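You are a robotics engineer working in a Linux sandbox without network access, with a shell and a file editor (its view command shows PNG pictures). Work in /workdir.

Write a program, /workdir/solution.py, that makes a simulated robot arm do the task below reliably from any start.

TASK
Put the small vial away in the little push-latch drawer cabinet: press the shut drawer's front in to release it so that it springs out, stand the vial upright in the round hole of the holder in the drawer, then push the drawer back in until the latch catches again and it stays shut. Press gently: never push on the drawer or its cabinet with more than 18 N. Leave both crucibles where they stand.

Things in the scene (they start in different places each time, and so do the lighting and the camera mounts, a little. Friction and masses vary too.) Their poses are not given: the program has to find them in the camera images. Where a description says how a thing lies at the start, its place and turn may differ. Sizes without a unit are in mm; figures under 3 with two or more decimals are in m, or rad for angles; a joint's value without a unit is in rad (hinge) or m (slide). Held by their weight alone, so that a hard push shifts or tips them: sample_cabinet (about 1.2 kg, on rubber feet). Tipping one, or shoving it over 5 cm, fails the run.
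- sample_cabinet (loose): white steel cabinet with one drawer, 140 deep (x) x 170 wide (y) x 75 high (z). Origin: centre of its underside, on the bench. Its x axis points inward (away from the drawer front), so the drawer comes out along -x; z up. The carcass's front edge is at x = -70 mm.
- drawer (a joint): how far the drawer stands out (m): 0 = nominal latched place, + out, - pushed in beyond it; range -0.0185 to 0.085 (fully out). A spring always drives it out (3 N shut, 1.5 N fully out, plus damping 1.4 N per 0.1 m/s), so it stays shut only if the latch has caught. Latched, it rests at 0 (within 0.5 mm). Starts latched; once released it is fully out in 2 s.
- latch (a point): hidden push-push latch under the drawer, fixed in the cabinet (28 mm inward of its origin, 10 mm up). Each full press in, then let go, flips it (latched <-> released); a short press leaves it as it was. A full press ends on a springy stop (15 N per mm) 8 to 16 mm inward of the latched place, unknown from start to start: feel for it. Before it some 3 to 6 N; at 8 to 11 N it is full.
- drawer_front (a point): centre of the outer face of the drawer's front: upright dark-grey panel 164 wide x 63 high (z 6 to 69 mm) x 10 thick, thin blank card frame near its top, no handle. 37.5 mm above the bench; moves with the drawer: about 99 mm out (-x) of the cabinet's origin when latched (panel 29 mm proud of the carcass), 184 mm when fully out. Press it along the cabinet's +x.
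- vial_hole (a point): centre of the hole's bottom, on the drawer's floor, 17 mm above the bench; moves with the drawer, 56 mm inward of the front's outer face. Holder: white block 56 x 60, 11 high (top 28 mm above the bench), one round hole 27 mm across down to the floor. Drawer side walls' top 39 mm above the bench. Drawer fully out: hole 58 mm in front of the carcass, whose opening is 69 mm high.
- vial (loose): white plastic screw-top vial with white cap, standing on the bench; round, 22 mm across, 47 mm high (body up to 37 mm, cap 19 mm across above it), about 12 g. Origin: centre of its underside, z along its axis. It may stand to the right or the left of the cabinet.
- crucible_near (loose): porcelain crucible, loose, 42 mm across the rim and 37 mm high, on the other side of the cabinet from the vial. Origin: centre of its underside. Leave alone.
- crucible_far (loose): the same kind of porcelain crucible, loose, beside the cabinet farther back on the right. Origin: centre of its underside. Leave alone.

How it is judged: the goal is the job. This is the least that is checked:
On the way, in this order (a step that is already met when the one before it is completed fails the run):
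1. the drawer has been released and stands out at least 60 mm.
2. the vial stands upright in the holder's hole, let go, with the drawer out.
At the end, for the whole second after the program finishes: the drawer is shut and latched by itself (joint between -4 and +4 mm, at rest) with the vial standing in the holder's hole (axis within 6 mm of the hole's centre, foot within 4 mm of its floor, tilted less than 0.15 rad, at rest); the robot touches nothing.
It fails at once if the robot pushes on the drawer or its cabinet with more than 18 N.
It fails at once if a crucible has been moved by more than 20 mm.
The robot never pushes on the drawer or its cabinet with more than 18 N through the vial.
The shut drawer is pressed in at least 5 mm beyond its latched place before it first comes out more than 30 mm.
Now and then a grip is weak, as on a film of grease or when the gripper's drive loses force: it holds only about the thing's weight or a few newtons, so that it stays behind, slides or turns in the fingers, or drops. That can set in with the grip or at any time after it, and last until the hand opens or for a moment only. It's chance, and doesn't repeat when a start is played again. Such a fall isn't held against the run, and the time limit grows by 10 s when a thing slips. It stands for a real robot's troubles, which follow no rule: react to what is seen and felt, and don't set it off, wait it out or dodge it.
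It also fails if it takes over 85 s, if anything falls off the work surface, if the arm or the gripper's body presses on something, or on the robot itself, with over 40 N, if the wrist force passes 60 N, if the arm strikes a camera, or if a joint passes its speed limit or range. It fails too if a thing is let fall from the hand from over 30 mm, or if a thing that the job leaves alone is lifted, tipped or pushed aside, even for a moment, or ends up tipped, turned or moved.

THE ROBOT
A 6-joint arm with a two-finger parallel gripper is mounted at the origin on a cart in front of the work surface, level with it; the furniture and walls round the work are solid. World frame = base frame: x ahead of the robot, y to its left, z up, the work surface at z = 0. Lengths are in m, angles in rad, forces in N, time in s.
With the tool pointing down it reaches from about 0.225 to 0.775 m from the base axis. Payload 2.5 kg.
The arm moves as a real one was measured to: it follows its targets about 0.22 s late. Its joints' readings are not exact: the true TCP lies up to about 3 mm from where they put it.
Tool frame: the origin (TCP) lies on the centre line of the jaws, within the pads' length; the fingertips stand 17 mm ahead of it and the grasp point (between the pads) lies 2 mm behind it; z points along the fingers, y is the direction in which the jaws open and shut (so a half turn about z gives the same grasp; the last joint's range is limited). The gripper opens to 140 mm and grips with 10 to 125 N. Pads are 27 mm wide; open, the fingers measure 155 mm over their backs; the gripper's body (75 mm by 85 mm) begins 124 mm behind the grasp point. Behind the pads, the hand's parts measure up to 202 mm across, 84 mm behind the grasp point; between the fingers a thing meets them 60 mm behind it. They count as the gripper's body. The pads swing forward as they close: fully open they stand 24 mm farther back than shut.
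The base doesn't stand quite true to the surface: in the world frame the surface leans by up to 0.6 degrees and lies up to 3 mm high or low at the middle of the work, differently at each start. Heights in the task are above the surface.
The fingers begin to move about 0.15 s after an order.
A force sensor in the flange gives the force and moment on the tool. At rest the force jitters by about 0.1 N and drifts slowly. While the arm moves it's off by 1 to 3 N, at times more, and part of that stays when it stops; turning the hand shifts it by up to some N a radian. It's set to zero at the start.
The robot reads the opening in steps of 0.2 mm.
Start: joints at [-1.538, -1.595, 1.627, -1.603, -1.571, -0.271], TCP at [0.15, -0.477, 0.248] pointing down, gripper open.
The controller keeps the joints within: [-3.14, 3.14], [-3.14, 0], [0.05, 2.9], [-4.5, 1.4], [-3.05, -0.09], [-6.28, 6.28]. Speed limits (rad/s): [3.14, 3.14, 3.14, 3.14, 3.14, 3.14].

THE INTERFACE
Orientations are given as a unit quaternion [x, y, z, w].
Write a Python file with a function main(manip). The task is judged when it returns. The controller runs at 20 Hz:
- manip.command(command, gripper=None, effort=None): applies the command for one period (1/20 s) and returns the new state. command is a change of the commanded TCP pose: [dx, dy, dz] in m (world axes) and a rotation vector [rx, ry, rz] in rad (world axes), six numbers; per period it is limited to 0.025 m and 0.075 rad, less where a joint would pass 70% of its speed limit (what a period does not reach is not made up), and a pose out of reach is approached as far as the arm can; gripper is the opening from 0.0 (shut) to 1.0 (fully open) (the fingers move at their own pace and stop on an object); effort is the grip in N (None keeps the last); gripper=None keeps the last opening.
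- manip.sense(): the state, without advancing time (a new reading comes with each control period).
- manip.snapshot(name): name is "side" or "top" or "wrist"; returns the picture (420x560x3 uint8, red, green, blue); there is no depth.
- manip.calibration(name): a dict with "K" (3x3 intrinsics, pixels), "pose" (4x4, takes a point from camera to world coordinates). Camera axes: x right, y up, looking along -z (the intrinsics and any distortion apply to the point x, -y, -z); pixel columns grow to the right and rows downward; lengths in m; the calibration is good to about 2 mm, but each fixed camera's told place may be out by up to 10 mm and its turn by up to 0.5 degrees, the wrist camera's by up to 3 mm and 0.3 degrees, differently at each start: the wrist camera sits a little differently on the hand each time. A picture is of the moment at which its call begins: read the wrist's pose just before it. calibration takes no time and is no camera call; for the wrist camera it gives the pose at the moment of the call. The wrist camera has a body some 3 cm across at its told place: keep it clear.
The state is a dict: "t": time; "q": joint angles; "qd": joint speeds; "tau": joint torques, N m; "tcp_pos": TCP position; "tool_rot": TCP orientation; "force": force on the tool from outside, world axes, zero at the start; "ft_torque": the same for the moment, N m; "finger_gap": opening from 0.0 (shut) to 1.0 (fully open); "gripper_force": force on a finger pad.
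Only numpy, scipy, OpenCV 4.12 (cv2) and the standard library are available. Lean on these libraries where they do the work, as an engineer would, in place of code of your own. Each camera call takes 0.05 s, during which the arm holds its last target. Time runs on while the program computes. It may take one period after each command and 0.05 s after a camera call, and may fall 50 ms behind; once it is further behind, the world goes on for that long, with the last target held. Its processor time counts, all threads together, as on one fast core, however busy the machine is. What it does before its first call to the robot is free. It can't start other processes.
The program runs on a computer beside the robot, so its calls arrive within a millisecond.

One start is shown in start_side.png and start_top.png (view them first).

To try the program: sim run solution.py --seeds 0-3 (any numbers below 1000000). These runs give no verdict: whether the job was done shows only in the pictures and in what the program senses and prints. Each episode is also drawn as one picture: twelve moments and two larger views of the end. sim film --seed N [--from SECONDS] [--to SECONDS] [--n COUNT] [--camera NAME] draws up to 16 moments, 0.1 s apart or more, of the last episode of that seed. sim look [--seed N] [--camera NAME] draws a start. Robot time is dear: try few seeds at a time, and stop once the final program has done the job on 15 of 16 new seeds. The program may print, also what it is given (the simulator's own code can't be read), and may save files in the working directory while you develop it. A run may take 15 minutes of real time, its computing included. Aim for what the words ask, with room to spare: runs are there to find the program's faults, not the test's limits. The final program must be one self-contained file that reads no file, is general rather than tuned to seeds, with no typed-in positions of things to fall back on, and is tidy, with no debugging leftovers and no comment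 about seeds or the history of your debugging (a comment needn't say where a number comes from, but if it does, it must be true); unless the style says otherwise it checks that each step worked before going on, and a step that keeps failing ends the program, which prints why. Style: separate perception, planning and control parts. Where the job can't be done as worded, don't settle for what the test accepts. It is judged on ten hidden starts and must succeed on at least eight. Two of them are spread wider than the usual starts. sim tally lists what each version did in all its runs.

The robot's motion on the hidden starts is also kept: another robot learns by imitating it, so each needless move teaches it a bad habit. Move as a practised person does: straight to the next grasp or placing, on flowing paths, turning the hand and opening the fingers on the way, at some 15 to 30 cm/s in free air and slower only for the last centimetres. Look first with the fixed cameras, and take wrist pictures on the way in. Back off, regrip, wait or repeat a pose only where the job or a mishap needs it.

View /workdir/start_side.png

View /workdir/start_top.png

```bash
cd /workdir; ls -la; sim --help; sim run --help; sim look --help; sim film --help; python3 -c "import cv2,scipy,numpy;print(cv2.__version__,scipy.__version__,numpy.__version__)"; nproc
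```

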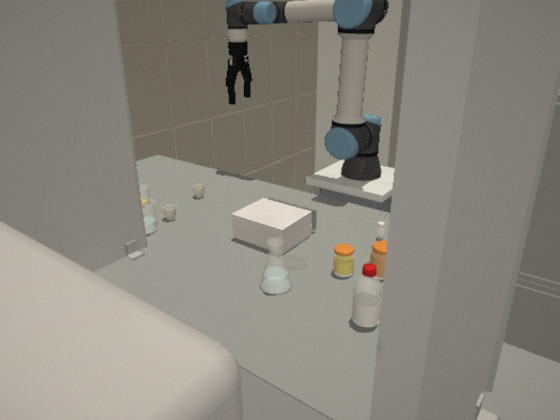

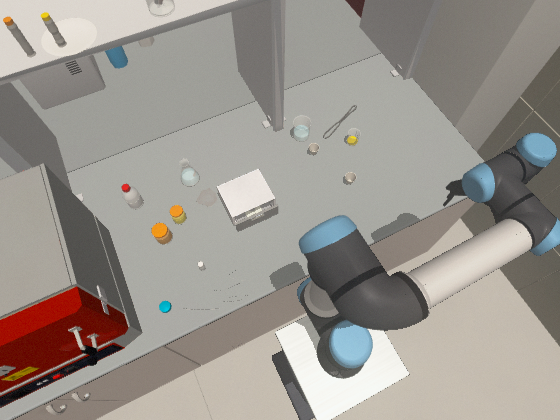

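```text
total 656
drwxr-xr-x  3 agent agent   4096 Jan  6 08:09 .
drwxr-xr-x 23 root  root    4096 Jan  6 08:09 ..
drwxr-xr-x  2 agent agent   4096 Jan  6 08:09 pics
-rw-r--r--  1 agent agent 317086 Jan  1  1970 start_side.png
-rw-r--r--  1 agent agent 337154 Jan  1  1970 start_top.png
usage: sim [-h] {run,look,film,tally} ...

positional arguments:
  {run,look,film,tally}

options:
  -h, --help            show this help message and exit
usage: sim run [-h] [--seeds SEEDS] [--film] program

positional arguments:
  program

options:
  -h, --help     show this help message and exit
  --seeds SEEDS
  --film
usage: sim look [-h] [--seed SEED] [--camera CAMERA]

options:
  -h, --help       show this help message and exit
  --seed SEED
  --camera CAMERA
usage: sim film [-h] [--seed SEED] [--from START] [--to STOP] [--n N]
                [--camera CAMERA]

options:
  -h, --help       show this help message and exit
  --seed SEED
  --from START
  --to STOP
  --n N
  --camera CAMERA
4.12.0 1.16.1 2.3.5
4
```

```bash
cd /workdir; mkdir -p d; cat > dump.py <<'E'
import numpy as np, cv2, pickle, glob
def main(m):
    n=len(glob.glob('d/s*.pkl'))
    o={'s':m.sense()}
    for c in ('top','side','wrist'):
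        o[c]=(m.snapshot(c),m.calibration(c))
    pickle.dump(o,open('d/s%d_%d.pkl'%(n,int(o['top'][0].sum())),'wb'))
    np.set_printoptions(precision=4,suppress=True)
    if n==0:
        print(o['s'])
        for c in ('top','side','wrist'): print(c,o[c][1])
E
time sim run dump.py --seeds 0-7; ls d pics; sim tally
```

```text
seed 0: ran (1.45 s)
  peaks (forces smoothed over 0.04 s; joint_speed as a share of its limit): {'wrist_N': 0.03, 'joint_speed': 0.0}
  printed:
    {'t': 0.0, 'q': array([-1.5383, -1.5945,  1.6272, -1.6035, -1.5708, -0.2713]), 'qd': array([ 0.0004, -0.0001, -0.0007, -0.0002, -0.0008,  0.0001]), 'tau': array([ -0.08  , -22.3092, -23.7198,  -2.6559,  -0.0022,   0.0033]), 'tcp_pos': array([ 0.1496, -0.4771,  0.2482]), 'tool_rot': array([ 0.806, -0.592, -0.   ,  0.   ]), 'force': array([0., 0., 0.]), 'ft_torque': array([-0.    , -0.0006,  0.0003]), 'gripper_force': 0.0, 'finger_gap': 0.9997499999999999}
    top {'K': array([[396.7844,   0.    , 274.4994],
           [  0.    , 396.7844, 208.4233],
           [  0.    ,   0.    ,   1.    ]]), 'pose': array([[-0.4042,  0.8216, -0.4019, -0.0217],
           [-0.9147, -0.3639,  0.1759,  0.2386],
           [-0.0017,  0.4387,  0.8986,  1.3226],
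           [ 0.    ,  0.    ,  0.    ,  1.    ]])}
    side {'K': array([[445.3818,   0.    , 271.1453],
           [  0.    , 445.3818, 206.0985],
           [  0.    ,   0.    ,   1.    ]]), 'pose': array([[-0.6193, -0.302 ,  0.7248,  1.482 ],
           [ 0.7851, -0.2327,  0.5739,  0.7213],
           [-0.0046,  0.9245,  0.3812,  0.5653],
           [ 0.    ,  0.    ,  0.    ,  1.    ]])}
    wrist {'K': array([[360.4011,   0.    , 275.0911],
           [  0.    , 360.4011, 209.9167],
           [  0.    ,   0.    ,   1.    ]]), 'pose': array([[-0.9542,  0.2919,  0.0657,  0.1888],
           [-0.2992, -0.9307, -0.2102, -0.5425],
           [-0.0002, -0.2202,  0.9755,  0.4547],
           [ 0.    ,  0.    ,  0.    ,  1.    ]])}
seed 1: ran (1.45 s)
  peaks (forces smoothed over 0.04 s; joint_speed as a share of its limit): {'wrist_N': 0.02, 'joint_speed': 0.0}
  printed:
    {'t': 0.0, 'q': array([-1.5383, -1.5945,  1.6272, -1.6035, -1.5708, -0.2713]), 'qd': array([-0.0001,  0.0003, -0.0007,  0.0003,  0.0008,  0.0002]), 'tau': array([  0.2054, -22.5708, -23.6998,  -2.6433,   0.0223,   0.0074]), 'tcp_pos': array([ 0.1496, -0.4771,  0.2482]), 'tool_rot': array([ 0.806, -0.592, -0.   ,  0.   ]), 'force': array([0., 0., 0.]), 'ft_torque': array([0.0065, 0.0044, 0.0025]), 'gripper_force': 0.0, 'finger_gap': 0.9997499999999999}
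    top {'K': array([[396.7844,   0.    , 274.4994],
           [  0.    , 396.7844, 208.4233],
           [  0.    ,   0.    ,   1.    ]]), 'pose': array([[-0.4544,  0.8079, -0.3754, -0.0162],
           [-0.8908, -0.416 ,  0.1829,  0.2375],
           [-0.0084,  0.4175,  0.9086,  1.315 ],
           [ 0.    ,  0.    ,  0.    ,  1.    ]])}
    side {'K': array([[445.3818,   0.    , 271.1453],
           [  0.    , 445.3818, 206.0985],
           [  0.    ,   0.    ,   1.    ]]), 'pose': array([[-0.6155, -0.3094,  0.7249,  1.5044],
           [ 0.7881, -0.2369,  0.5681,  0.7294],
           [-0.004 ,  0.921 ,  0.3896,  0.5737],
           [ 0.    ,  0.    ,  0.    ,  1.    ]])}
    wrist {'K': array([[360.4011,   0.    , 275.0911],
           [  0.    , 360.4011, 209.9167],
           [  0.    ,   0.    ,   1.    ]]), 'pose': array([[-0.9542,  0.2919,  0.0657,  0.1888],
           [-0.2992, -0.9307, -0.2102, -0.5425],
           [-0.0002, -0.2202,  0.9755,  0.4547],
           [ 0.    ,  0.    ,  0.    ,  1.    ]])}
seed 2: ran (1.45 s)
  peaks (forces smoothed over 0.04 s; joint_speed as a share of its limit): {'wrist_N': 0.03, 'joint_speed': 0.0}
  printed:
    {'t': 0.0, 'q': array([-1.5383, -1.5945,  1.6272, -1.6035, -1.5708, -0.2713]), 'qd': array([-0.0004, -0.0006,  0.0007,  0.0002,  0.0002, -0.0004]), 'tau': array([ -0.1459, -22.2698, -23.7232,  -2.6584,  -0.0053,  -0.0058]), 'tcp_pos': array([ 0.1496, -0.4771,  0.2482]), 'tool_rot': array([ 0.806, -0.592, -0.   ,  0.   ]), 'force': array([0., 0., 0.]), 'ft_torque': array([-0.0001,  0.001 ,  0.0007]), 'gripper_force': 0.0, 'finger_gap': 0.9997499999999999}
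    top {'K': array([[396.7844,   0.    , 274.4994],
           [  0.    , 396.7844, 208.4233],
           [  0.    ,   0.    ,   1.    ]]), 'pose': array([[-0.4271,  0.8112, -0.3994, -0.0397],
           [-0.9039, -0.3943,  0.1657,  0.218 ],
           [-0.023 ,  0.4318,  0.9017,  1.3441],
           [ 0.    ,  0.    ,  0.    ,  1.    ]])}
    side {'K': array([[445.3818,   0.    , 271.1453],
           [  0.    , 445.3818, 206.0985],
           [  0.    ,   0.    ,   1.    ]]), 'pose': array([[-0.6041, -0.3285,  0.726 ,  1.5048],
           [ 0.7968, -0.2338,  0.5572,  0.7224],
           [-0.0133,  0.9151,  0.403 ,  0.5844],
           [ 0.    ,  0.    ,  0.    ,  1.    ]])}
    wrist {'K': array([[360.4011,   0.    , 275.0911],
           [  0.    , 360.4011, 209.9167],
           [  0.    ,   0.    ,   1.    ]]), 'pose': array([[-0.9542,  0.2919,  0.0657,  0.1888],
           [-0.2992, -0.9307, -0.2102, -0.5425],
           [-0.0002, -0.2202,  0.9755,  0.4547],
           [ 0.    ,  0.    ,  0.    ,  1.    ]])}
seed 3: ran (1.45 s)
  peaks (forces smoothed over 0.04 s; joint_speed as a share of its limit): {'wrist_N': 0.03, 'joint_speed': 0.0}
  printed:
    {'t': 0.0, 'q': array([-1.5383, -1.5945,  1.6272, -1.6035, -1.5708, -0.2713]), 'qd': array([-0.    ,  0.0005,  0.0007, -0.0001,  0.0009, -0.0004]), 'tau': array([ -0.2639, -22.4657, -23.7132,  -2.6412,  -0.0169,  -0.0012]), 'tcp_pos': array([ 0.1496, -0.4771,  0.2482]), 'tool_rot': array([ 0.806, -0.592, -0.   ,  0.   ]), 'force': array([0., 0., 0.]), 'ft_torque': array([-0.0052,  0.0008,  0.0039]), 'gripper_force': 0.0, 'finger_gap': 0.9997499999999999}
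    top {'K': array([[396.7844,   0.    , 274.4994],
           [  0.    , 396.7844, 208.4233],
           [  0.    ,   0.    ,   1.    ]]), 'pose': array([[-0.412 ,  0.8198, -0.3978, -0.0358],
           [-0.9112, -0.3734,  0.1741,  0.2233],
           [-0.0059,  0.4342,  0.9008,  1.3309],
           [ 0.    ,  0.    ,  0.    ,  1.    ]])}
    side {'K': array([[445.3818,   0.    , 271.1453],
           [  0.    , 445.3818, 206.0985],
           [  0.    ,   0.    ,   1.    ]]), 'pose': array([[-0.6182, -0.3161,  0.7197,  1.4757],
           [ 0.7859, -0.2648,  0.5588,  0.7241],
           [ 0.0139,  0.911 ,  0.4121,  0.5847],
           [ 0.    ,  0.    ,  0.    ,  1.    ]])}
    wrist {'K': array([[360.4011,   0.    , 275.0911],
           [  0.    , 360.4011, 209.9167],
           [  0.    ,   0.    ,   1.    ]]), 'pose': array([[-0.9542,  0.2919,  0.0657,  0.1888],
           [-0.2992, -0.9307, -0.2102, -0.5425],
           [-0.0002, -0.2202,  0.9755,  0.4547],
           [ 0.    ,  0.    ,  0.    ,  1.    ]])}
seed 4: ran (1.45 s)
  peaks (forces smoothed over 0.04 s; joint_speed as a share of its limit): {'wrist_N': 0.02, 'joint_speed': 0.0}
seed 5: ran (1.45 s)
  peaks (forces smoothed over 0.04 s; joint_speed as a share of its limit): {'wrist_N': 0.03, 'joint_speed': 0.0}
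seed 6: ran (1.45 s)
  peaks (forces smoothed over 0.04 s; joint_speed as a share of its limit): {'wrist_N': 0.03, 'joint_speed': 0.0}
seed 7: ran (1.45 s)
  peaks (forces smoothed over 0.04 s; joint_speed as a share of its limit): {'wrist_N': 0.02, 'joint_speed': 0.0}
8 run
d:
s0_103763313.pkl
s0_104639491.pkl
s0_107646033.pkl
s0_99155902.pkl
s4_108771998.pkl
s4_90091853.pkl
s4_91354863.pkl
s4_98771868.pkl

pics:
version 1, dump.py: 8 runs, on seeds 0-7; peak wrist force 0 N, highest fall 0 mm, largest shift of a thing to be left alone 0 mm
The program as it stands hasn't run.

real	0m15.627s
user	0m0.042s
sys	0m0.000s
```

```bash
cd /workdir; cat > v.py <<'E'
import pickle,glob,cv2,numpy as np
fs=sorted(glob.glob('d/s*.pkl'))
D=[pickle.load(open(f,'rb')) for f in fs]
def ortho(im,cal,z=0.0,res=0.002):
    xs=np.arange(1.0,0.1,-res); ys=np.arange(0.65,-0.65,-res)
    X,Y=np.meshgrid(xs,ys,indexing='ij')
    P=np.stack([X,Y,X*0+z],-1); T=np.array(cal['pose']);K=cal['K']
    c=(P-T[:3,3])@T[:3,:3]
    u=K[0,0]*c[...,0]/-c[...,2]+K[0,2]; v=K[1,1]*c[...,1]/c[...,2]+K[1,2]
    return cv2.remap(im,u.astype('f4'),v.astype('f4'),cv2.INTER_CUBIC)
O=[ortho(*d['top']) for d in D]
for o in O:
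    for x in np.arange(.2,1,.1): cv2.putText(o,'%.1f'%x,(0,int((1-x)/.002)),0,.4,(255,255,0))
    for y in np.arange(-.6,.61,.1): cv2.putText(o,'%.1f'%y,(int((.65-y)/.002),445),0,.4,(255,255,0))
cv2.imwrite('a.png',np.vstack([np.hstack(O[i:i+2]) for i in (0,2,4,6)])[...,::-1])
cv2.imwrite('b.png',np.vstack([np.hstack([d['side'][0] for d in D[i:i+3]]) for i in (0,3)]+[np.hstack([D[6]['side'][0],D[7]['side'][0],D[0]['wrist'][0]])])[...,::-1])
print([d['top'][1].keys() for d in D][0])
E
python3 v.py; sim look --seed 1 --camera top; sim look --seed 1; ls pics
```

View /workdir/a.png

View /workdir/b.png

```text
dict_keys(['K', 'pose'])
picture: /workdir/pics/look_1.png
picture: /workdir/pics/look_2.png
look_1.png
look_2.png
```

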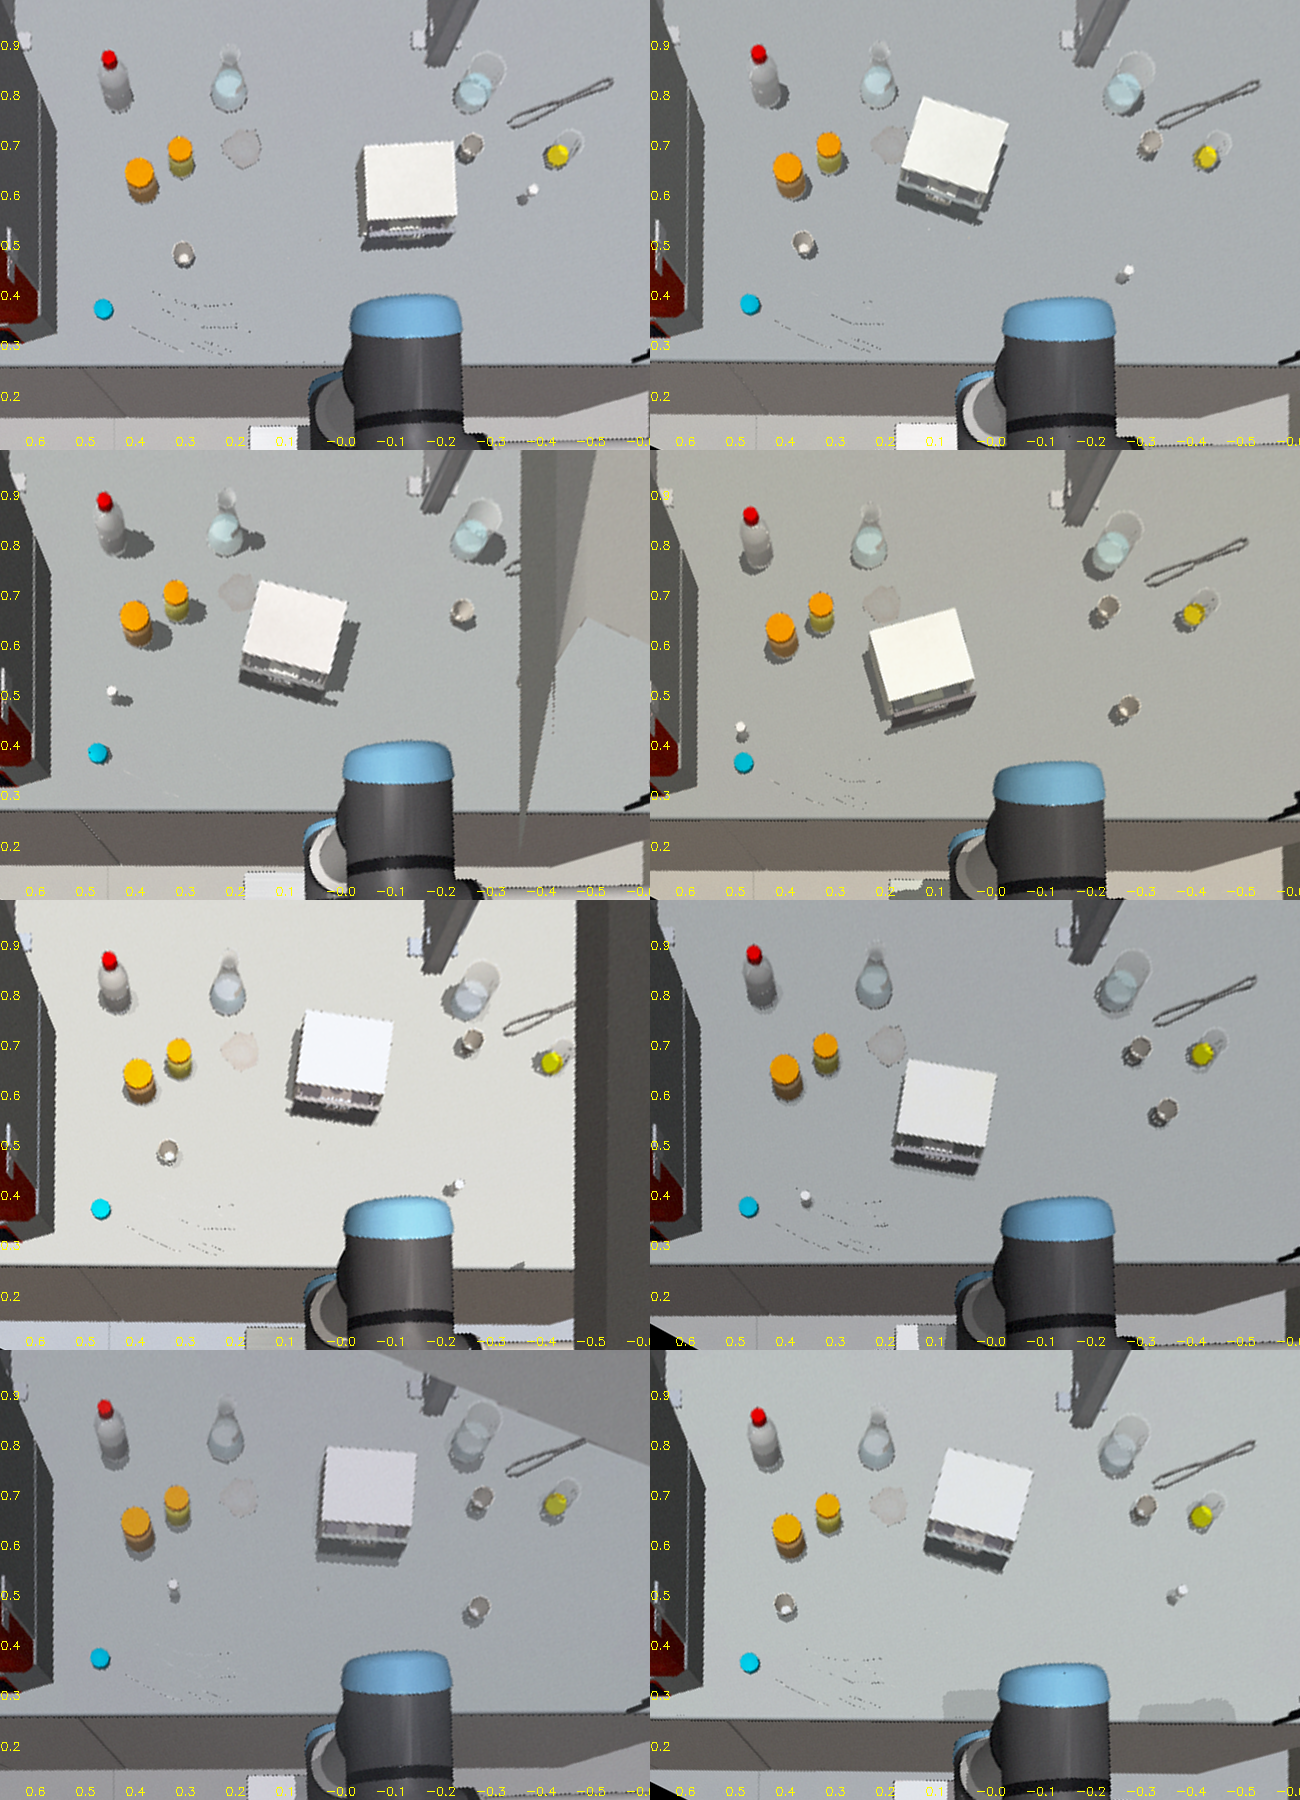

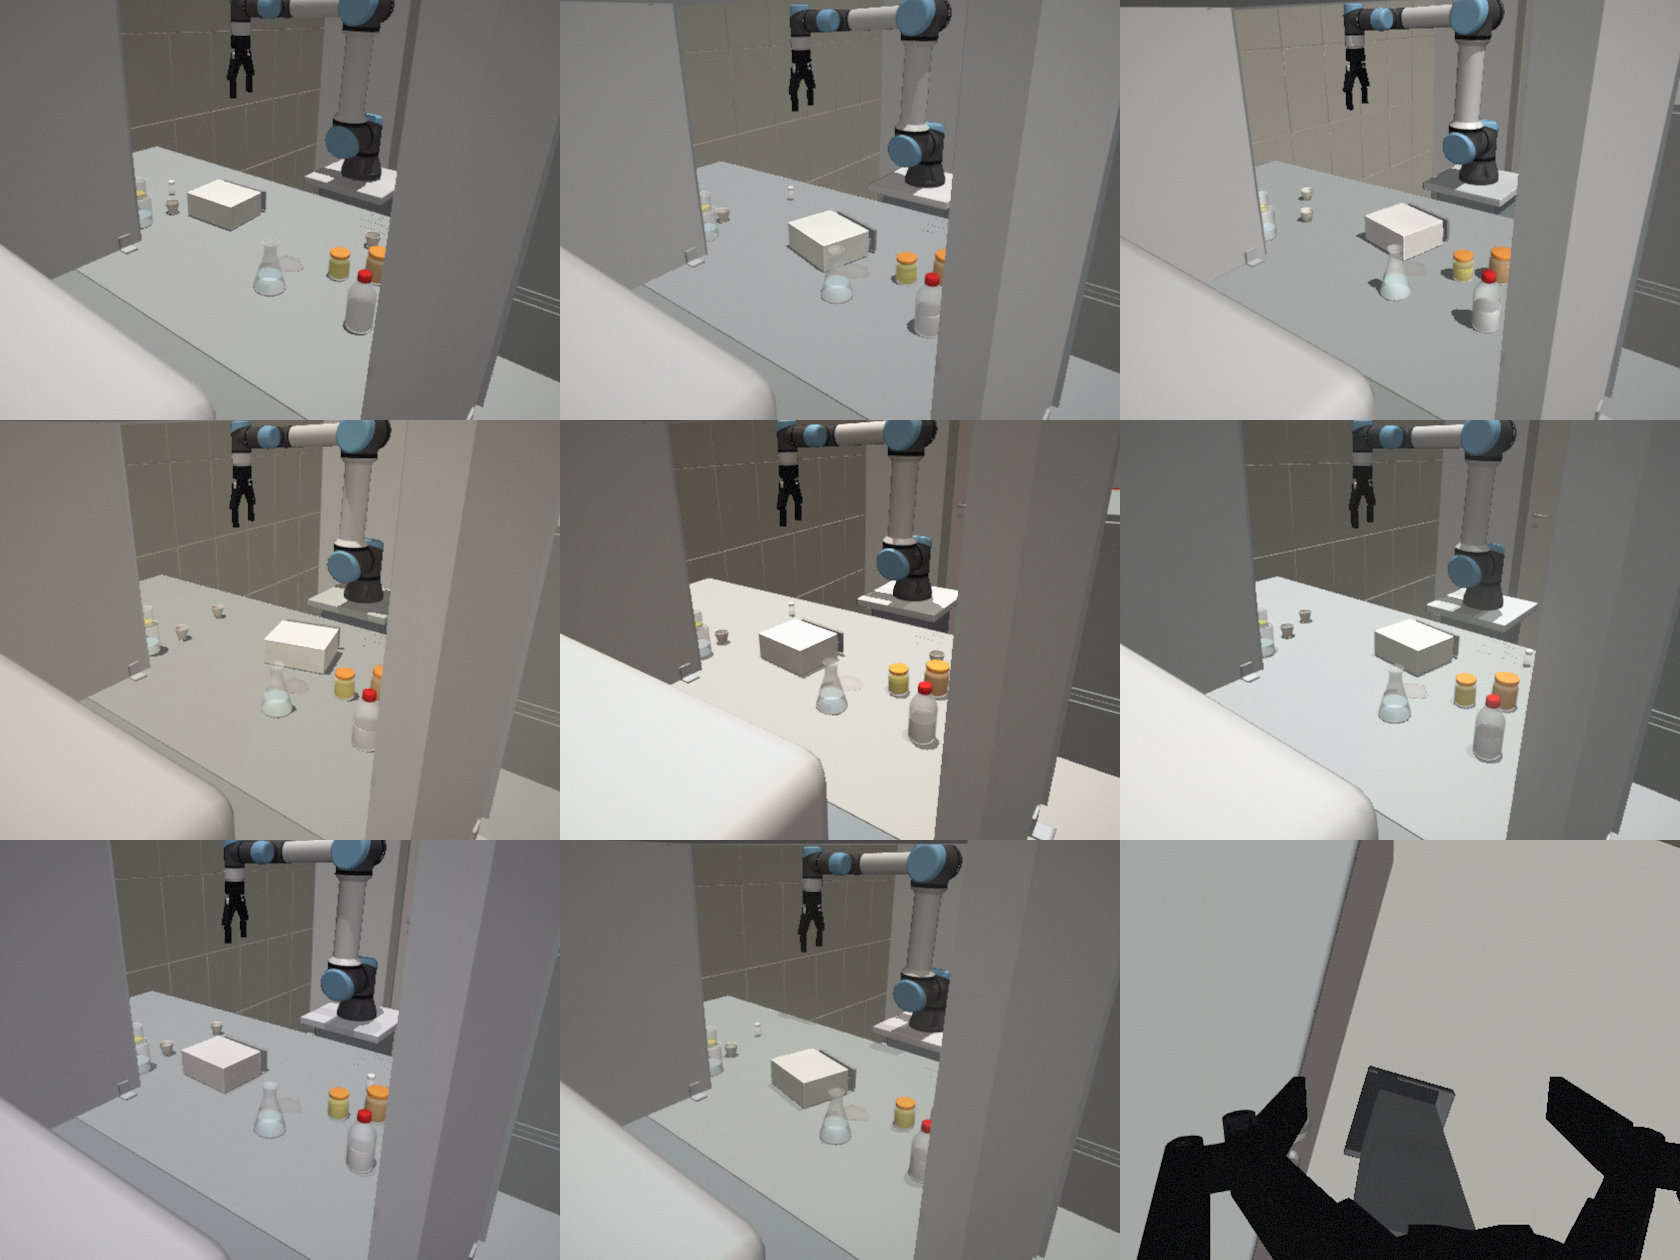

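```bash
cd /workdir; cat >> v.py <<'E'
cv2.imwrite('a.png',np.vstack([np.hstack([d['top'][0] for d in D[i:i+3]]) for i in (0,3)]+[np.hstack([D[6]['top'][0],D[7]['top'][0],D[2]['wrist'][0]])])[...,::-1])
for d in D: print(np.round(d['top'][1]['pose'][:3,3],3))
E
python3 v.py
```

View /workdir/a.png

View /workdir/pics/look_2.png

```text
dict_keys(['K', 'pose'])
[-0.036  0.223  1.331]
[-0.022  0.239  1.323]
[-0.04   0.218  1.344]
[-0.016  0.238  1.315]
[-0.048  0.222  1.338]
[-0.033  0.233  1.309]
[-0.033  0.214  1.347]
[-0.016  0.237  1.311]
```

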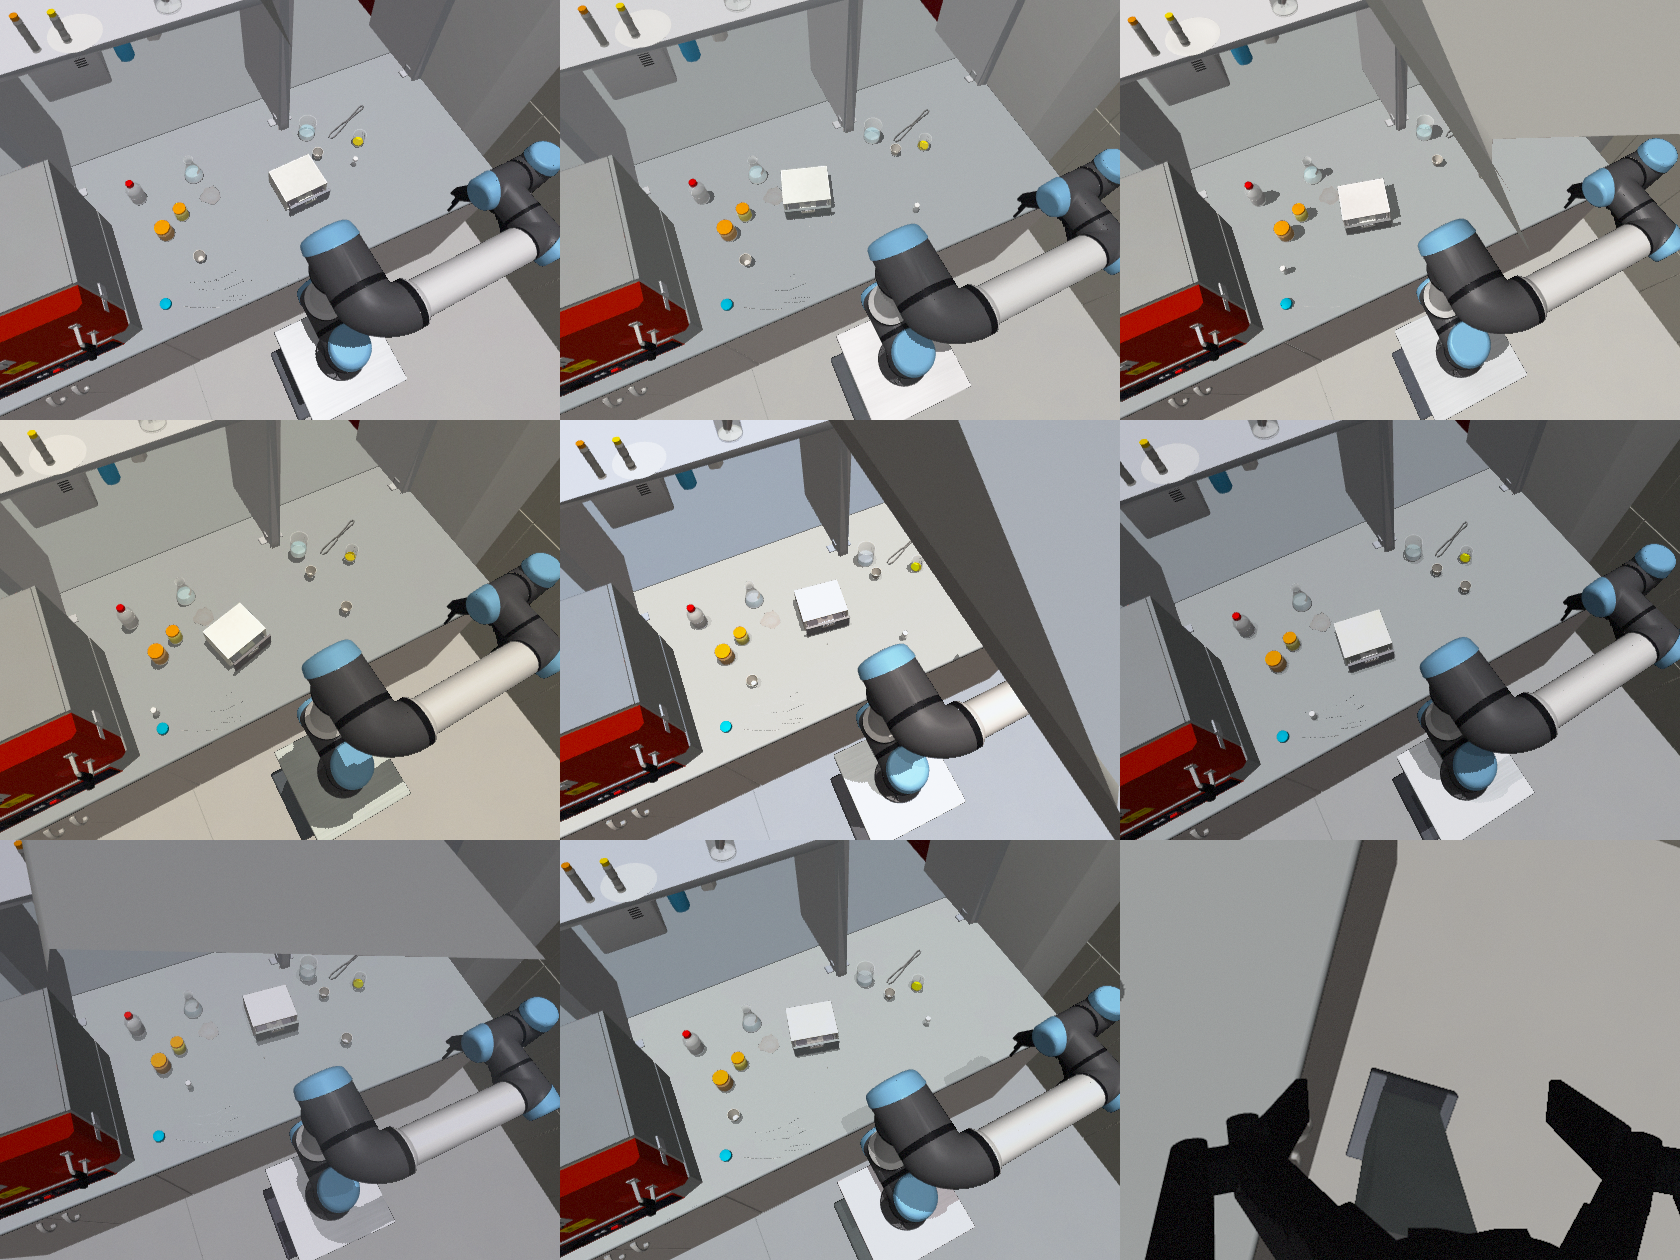

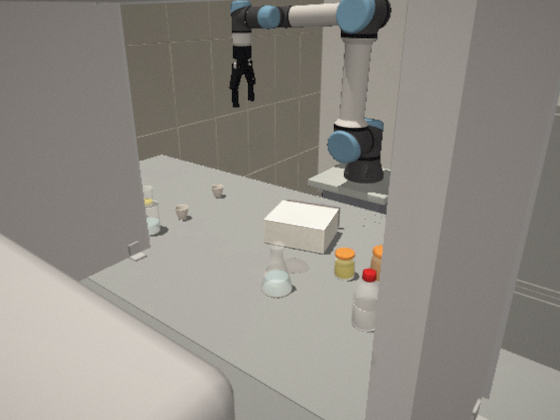

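```bash
cd /workdir; mkdir -p lk; time (for s in $(seq 8 55); do f=$(sim look --seed $s --camera top | awk '{print $2}'); cp $f lk/top$s.png; done); python3 -c "
import cv2,numpy as np
I=[cv2.imread('lk/top%d.png'%s)[60:360,60:460] for s in range(8,56)]
for i,s in zip(I,range(8,56)): cv2.putText(i,str(s),(5,20),0,.7,(0,255,255),2)
for k in (0,1): cv2.imwrite('ab'[k]+'.png',np.vstack([np.hstack(I[i:i+4]) for i in range(24*k,24*k+24,4)]))
"; sim tally
```

View /workdir/a.png

View /workdir/b.png

```text
version 1, dump.py: 8 runs, on seeds 0-7; peak wrist force 0 N, highest fall 0 mm, largest shift of a thing to be left alone 0 mm
The program as it stands hasn't run.

real	2m19.521s
user	0m1.940s
sys	0m0.458s
```

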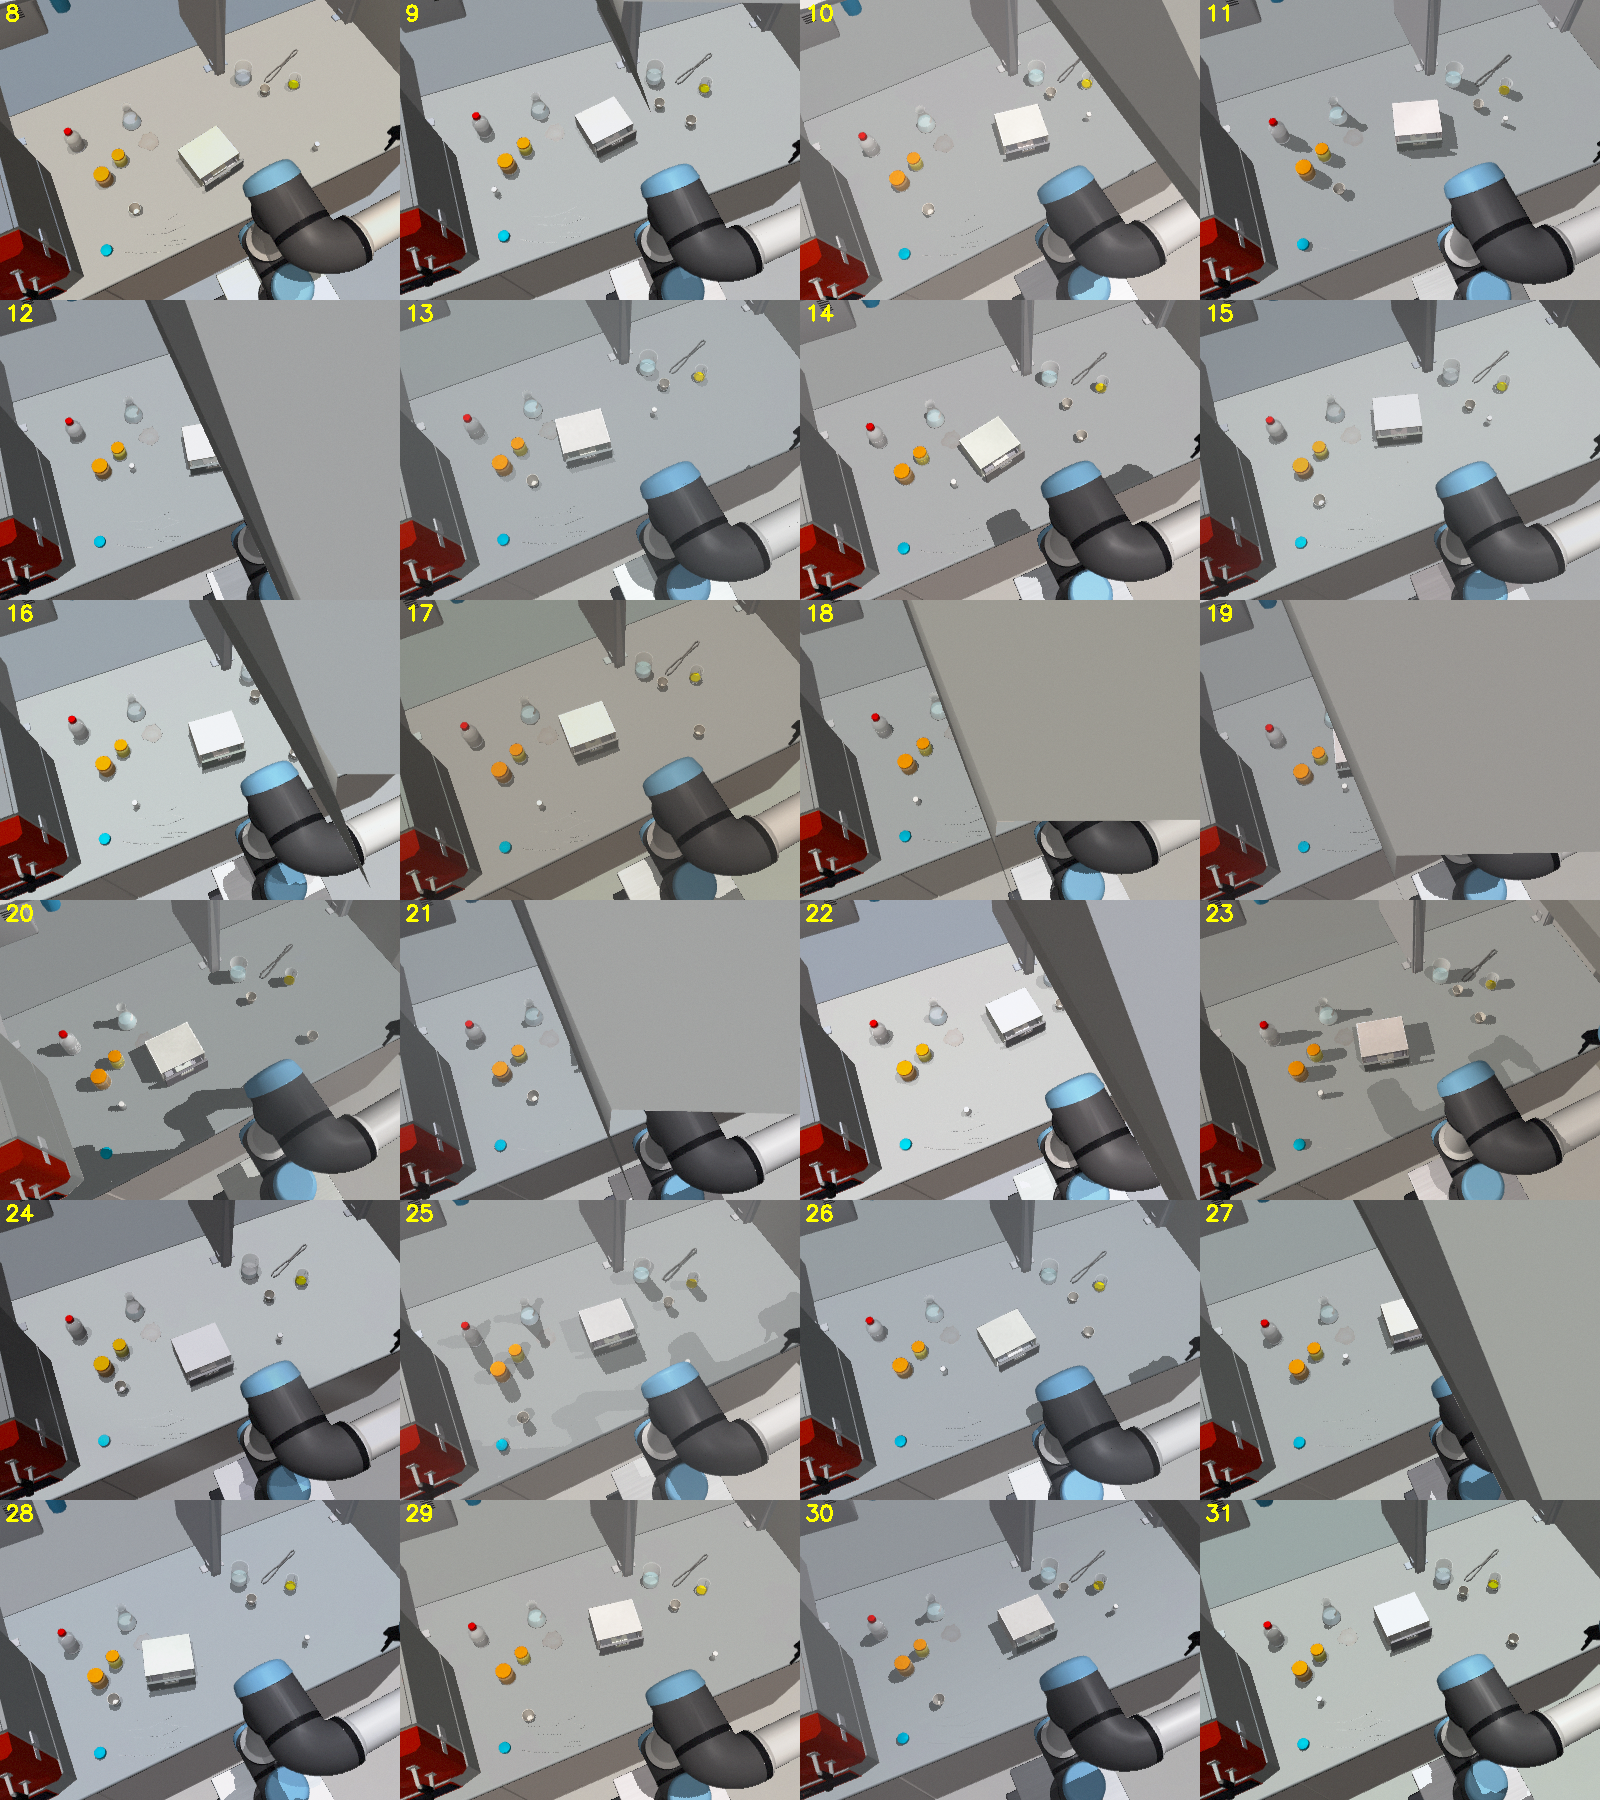

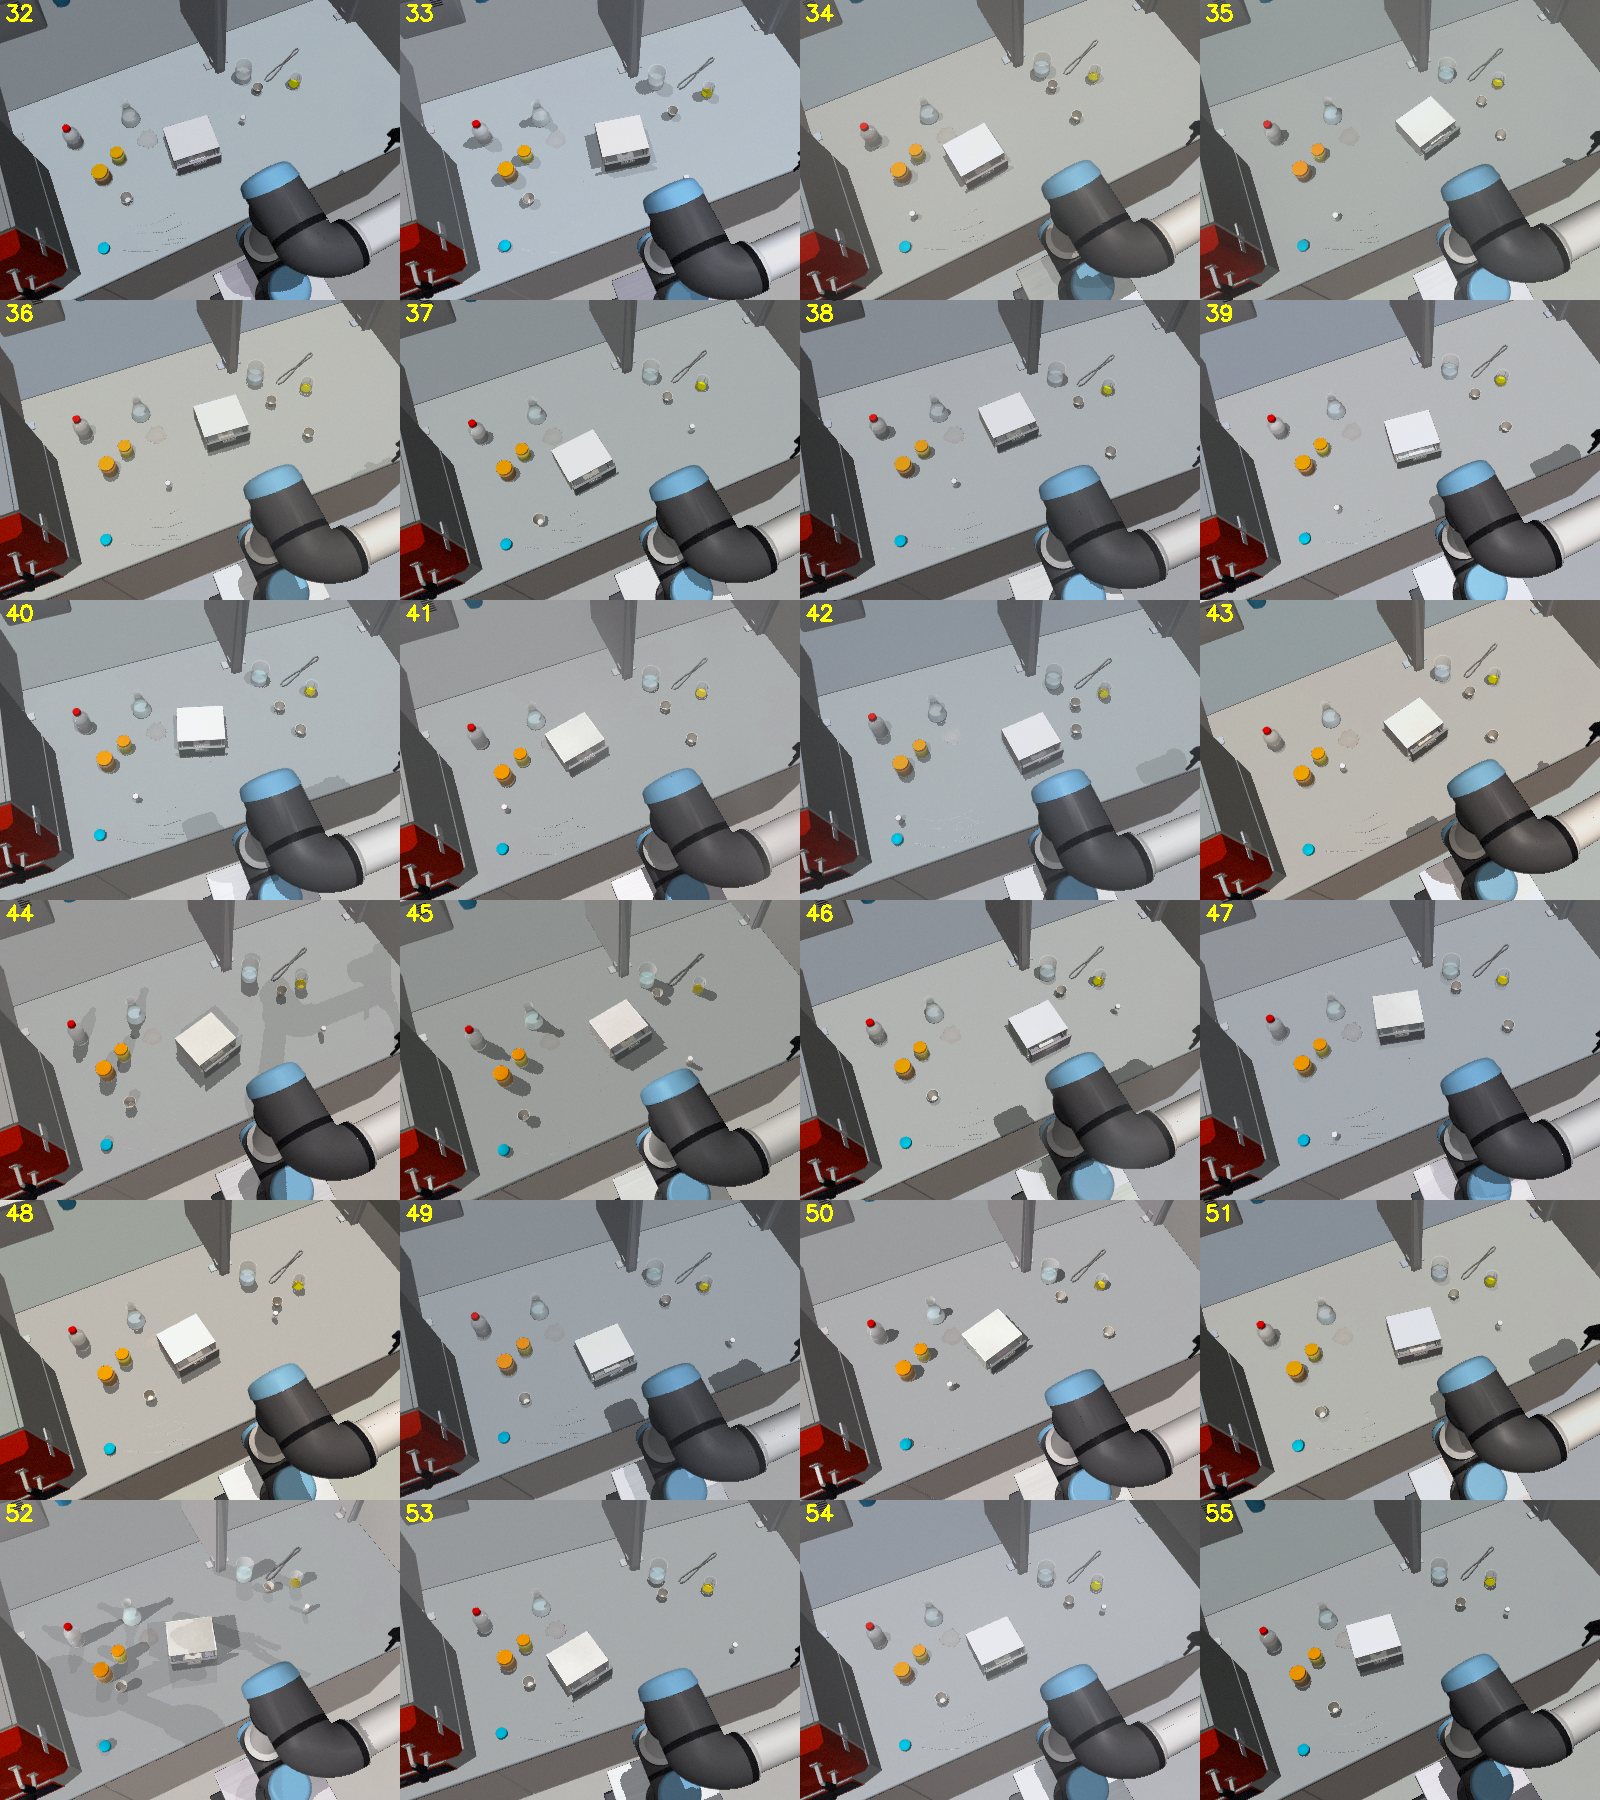

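```bash
cd /workdir; cat > p0.py <<'E'
import numpy as np, cv2
cv2.setNumThreads(1)
def rotz(a):
    c,s=np.cos(a),np.sin(a); return np.array([[c,-s,0],[s,c,0],[0,0,1.]])
class View:
    def __init__(s,image,cal):
        s.image=image; T=np.array(cal['pose']); s.K=np.array(cal['K'])
        s.eye=T[:3,3]; s.R=T[:3,:3]*[1,-1,-1]
        s.M=s.K@s.R.T
        s.log=np.log(cv2.cvtColor(image,cv2.COLOR_RGB2GRAY).astype('f4')+10)
    def project(s,P):
        h=(P-s.eye)@s.M.T; return h[...,:2]/h[...,2:]
    def plan(s,img,centre,yaw,n,res):
        "rows along x, columns along y"
        A=rotz(yaw); o=np.asarray(centre)-res*(n-1)/2*(A[:,0]+A[:,1])
        H=s.M@np.column_stack([A[:,1]*res,A[:,0]*res,o-s.eye])
        return cv2.warpPerspective(img,H,(n,n),flags=cv2.INTER_LINEAR|cv2.WARP_INVERSE_MAP,borderMode=cv2.BORDER_REPLICATE)
def find_lid(v,centre,span,yaws,res=0.005):
    n=int(span/res); a,b=round(.07/res),round(.085/res); best=(-1,)
    for yaw in yaws:
        p=v.plan(v.log,[*centre,.075],yaw,n,res)
        gx=np.clip(cv2.Sobel(p,-1,0,1,scale=.25),-.1,.1); gy=np.clip(cv2.Sobel(p,-1,1,0,scale=.25),-.1,.1)
        ex=np.abs(cv2.blur(gx,(2*b-3,1))); ey=np.abs(cv2.blur(gy,(1,2*a-3)))
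        rough=cv2.blur(np.abs(gx)+np.abs(gy),(2*b-7,2*a-7))[a:-a,b:-b]
        s=np.sqrt(np.sqrt(ex[:-2*a,b:-b]*ex[2*a:,b:-b]*ey[a:-a,:-2*b]*ey[a:-a,2*b:]))-rough
        i,j=np.unravel_index(s.argmax(),s.shape)
        if s[i,j]>best[0]:
            best=(s[i,j]*10,)[:0]+(s[i,j],np.array(centre)+rotz(yaw)[:2,:2]@(np.array([i+a,j+b])-(n-1)/2)*res,yaw)
    return best
if __name__=='__main__':
    import glob,pickle,time
    for f in sorted(glob.glob('d/s*.pkl')):
        d=pickle.load(open(f,'rb'))
        for c in ('top','side'):
            t=time.time(); r=find_lid(View(*d[c]),(.6,0),.8,np.arange(-.7,.71,.05))
            print(f,c,np.round(r[0],3),r[1].round(3),round(r[2],2),round(time.time()-t,3))
E
python3 p0.py
cat > e1.py <<'E'
import sys; 
exec(open('/workdir/p0.py').read().split("if __name__")[0])
import pickle
from scipy.spatial.transform import Rotation as Ro
def main(m):
    L=[];I=[]
    s=m.sense(); p=np.array(s['tcp_pos']); R=Ro.from_quat(s['tool_rot']).as_matrix(); st={'p':p.copy(),'yaw':np.arctan2(R[1,0],R[0,0])}
    def snap(tag,c='wrist'):
        s=m.sense();cal=m.calibration(c);I.append((tag,m.snapshot(c),cal,s)); return View(I[-1][1],cal)
    def step(p,yaw,g=None,e=None):
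        s=m.command([*(p-st['p']),0,0,yaw-st['yaw']],g,e); st['p']=p.copy();st['yaw']=yaw;L.append((p.copy(),s));return s
    def go(p,yaw,T,g=None,tag=None,every=8):
        p0,y0=st['p'].copy(),st['yaw'];n=int(T*20)
        for i in range(1,n+1):
            u=i/n;u=u*u*(3-2*u);step(p0+(np.array(p)-p0)*u,y0+(yaw-y0)*u,g)
            if tag and i%every==0:snap(tag)
    def hold(n,g=None,e=None):
        for i in range(n): s=step(st['p'],st['yaw'],g,e)
        return s
    r=[find_lid(snap(c,c),(.6,0),.8,np.arange(-.7,.71,.05)) for c in('top','side')]
    _,c,yaw=max(r,key=lambda x:x[0]);print(r)
    A=rotz(yaw);c=np.array([*c,0])
    go(c+A@[-.14,0,.17],yaw,3,0.,'in');hold(8);v=snap('above')
    r=find_lid(v,c[:2],.28,yaw+np.arange(-.1,.1,.01),.0025);print(r)
    _,c,yaw=r;A=rotz(yaw);c=np.array([*c,0])
    go(c+A@[-.128,0,.055],yaw,1.2,tag='down');s=hold(8);snap('front')
    f0=np.array(s['force'])
    for i in range(220):
        s=step(st['p']+A[:,0]*(.0005 if i<30 else .00015),yaw)
        if -(np.array(s['force'])-f0)@A[:,0]>8:break
    hold(10);snap('pressed')
    go(c+A@[-.215,0,.06],yaw,1.2);go(c+A@[-.19,0,.15],yaw,.8,.33);hold(8);snap('open')
    go(c+A@[-.128,0,.11],yaw,.8);hold(8);snap('open2')
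    pickle.dump((L,I,c,yaw),open('d/e1_%d.pkl'%I[0][1].sum(),'wb'))
E
sim run e1.py --seeds 0-0; ls d pics | grep -v look
```

```text
d/s0_103763313.pkl top 0.094 [ 0.6   -0.153] 0.05 0.027
d/s0_103763313.pkl side 0.096 [ 0.594 -0.138] 0.05 0.015
d/s0_104639491.pkl top 0.094 [0.669 0.052] -0.35 0.023
d/s0_104639491.pkl side 0.095 [0.664 0.058] -0.25 0.026
d/s0_107646033.pkl top 0.094 [0.609 0.067] -0.25 0.026
d/s0_107646033.pkl side 0.094 [0.63  0.088] -0.25 0.024
d/s0_99155902.pkl top 0.096 [0.557 0.115] 0.3 0.024
d/s0_99155902.pkl side 0.097 [0.566 0.102] 0.25 0.02
d/s4_108771998.pkl top 0.097 [ 0.654 -0.026] -0.15 0.024
d/s4_108771998.pkl side 0.097 [ 0.666 -0.019] -0.1 0.027
d/s4_90091853.pkl top 0.097 [0.562 0.064] -0.15 0.025
d/s4_90091853.pkl side 0.097 [0.554 0.063] -0.2 0.022
d/s4_91354863.pkl top 0.095 [ 0.686 -0.071] -0.1 0.028
d/s4_91354863.pkl side 0.094 [ 0.685 -0.057] -0.05 0.025
d/s4_98771868.pkl top 0.096 [0.67 0.  ] -0.25 0.028
d/s4_98771868.pkl side 0.095 [ 0.695 -0.001] -0.25 0.029
seed 0: ran (19.2 s)
  peaks (forces smoothed over 0.04 s; joint_speed as a share of its limit): {'wrist_N': 13.59, 'joint_speed': 0.27}
  printed:
    [(np.float32(0.094126776), array([0.66948029, 0.05181688]), np.float64(-0.34999999999999964)), (np.float32(0.0948252), array([0.66396013, 0.05849446]), np.float64(-0.24999999999999956))]
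    (np.float32(0.029064707), array([0.66240488, 0.0576541 ]), np.float64(-0.2899999999999996))
seed 0 drawn, picture: /workdir/pics/film_9_0.png
1 run
d:
e1_104639491.pkl
s0_103763313.pkl
s0_104639491.pkl
s0_107646033.pkl
s0_99155902.pkl
s4_108771998.pkl
s4_90091853.pkl
s4_91354863.pkl
s4_98771868.pkl

pics:
film_9_0.png
```

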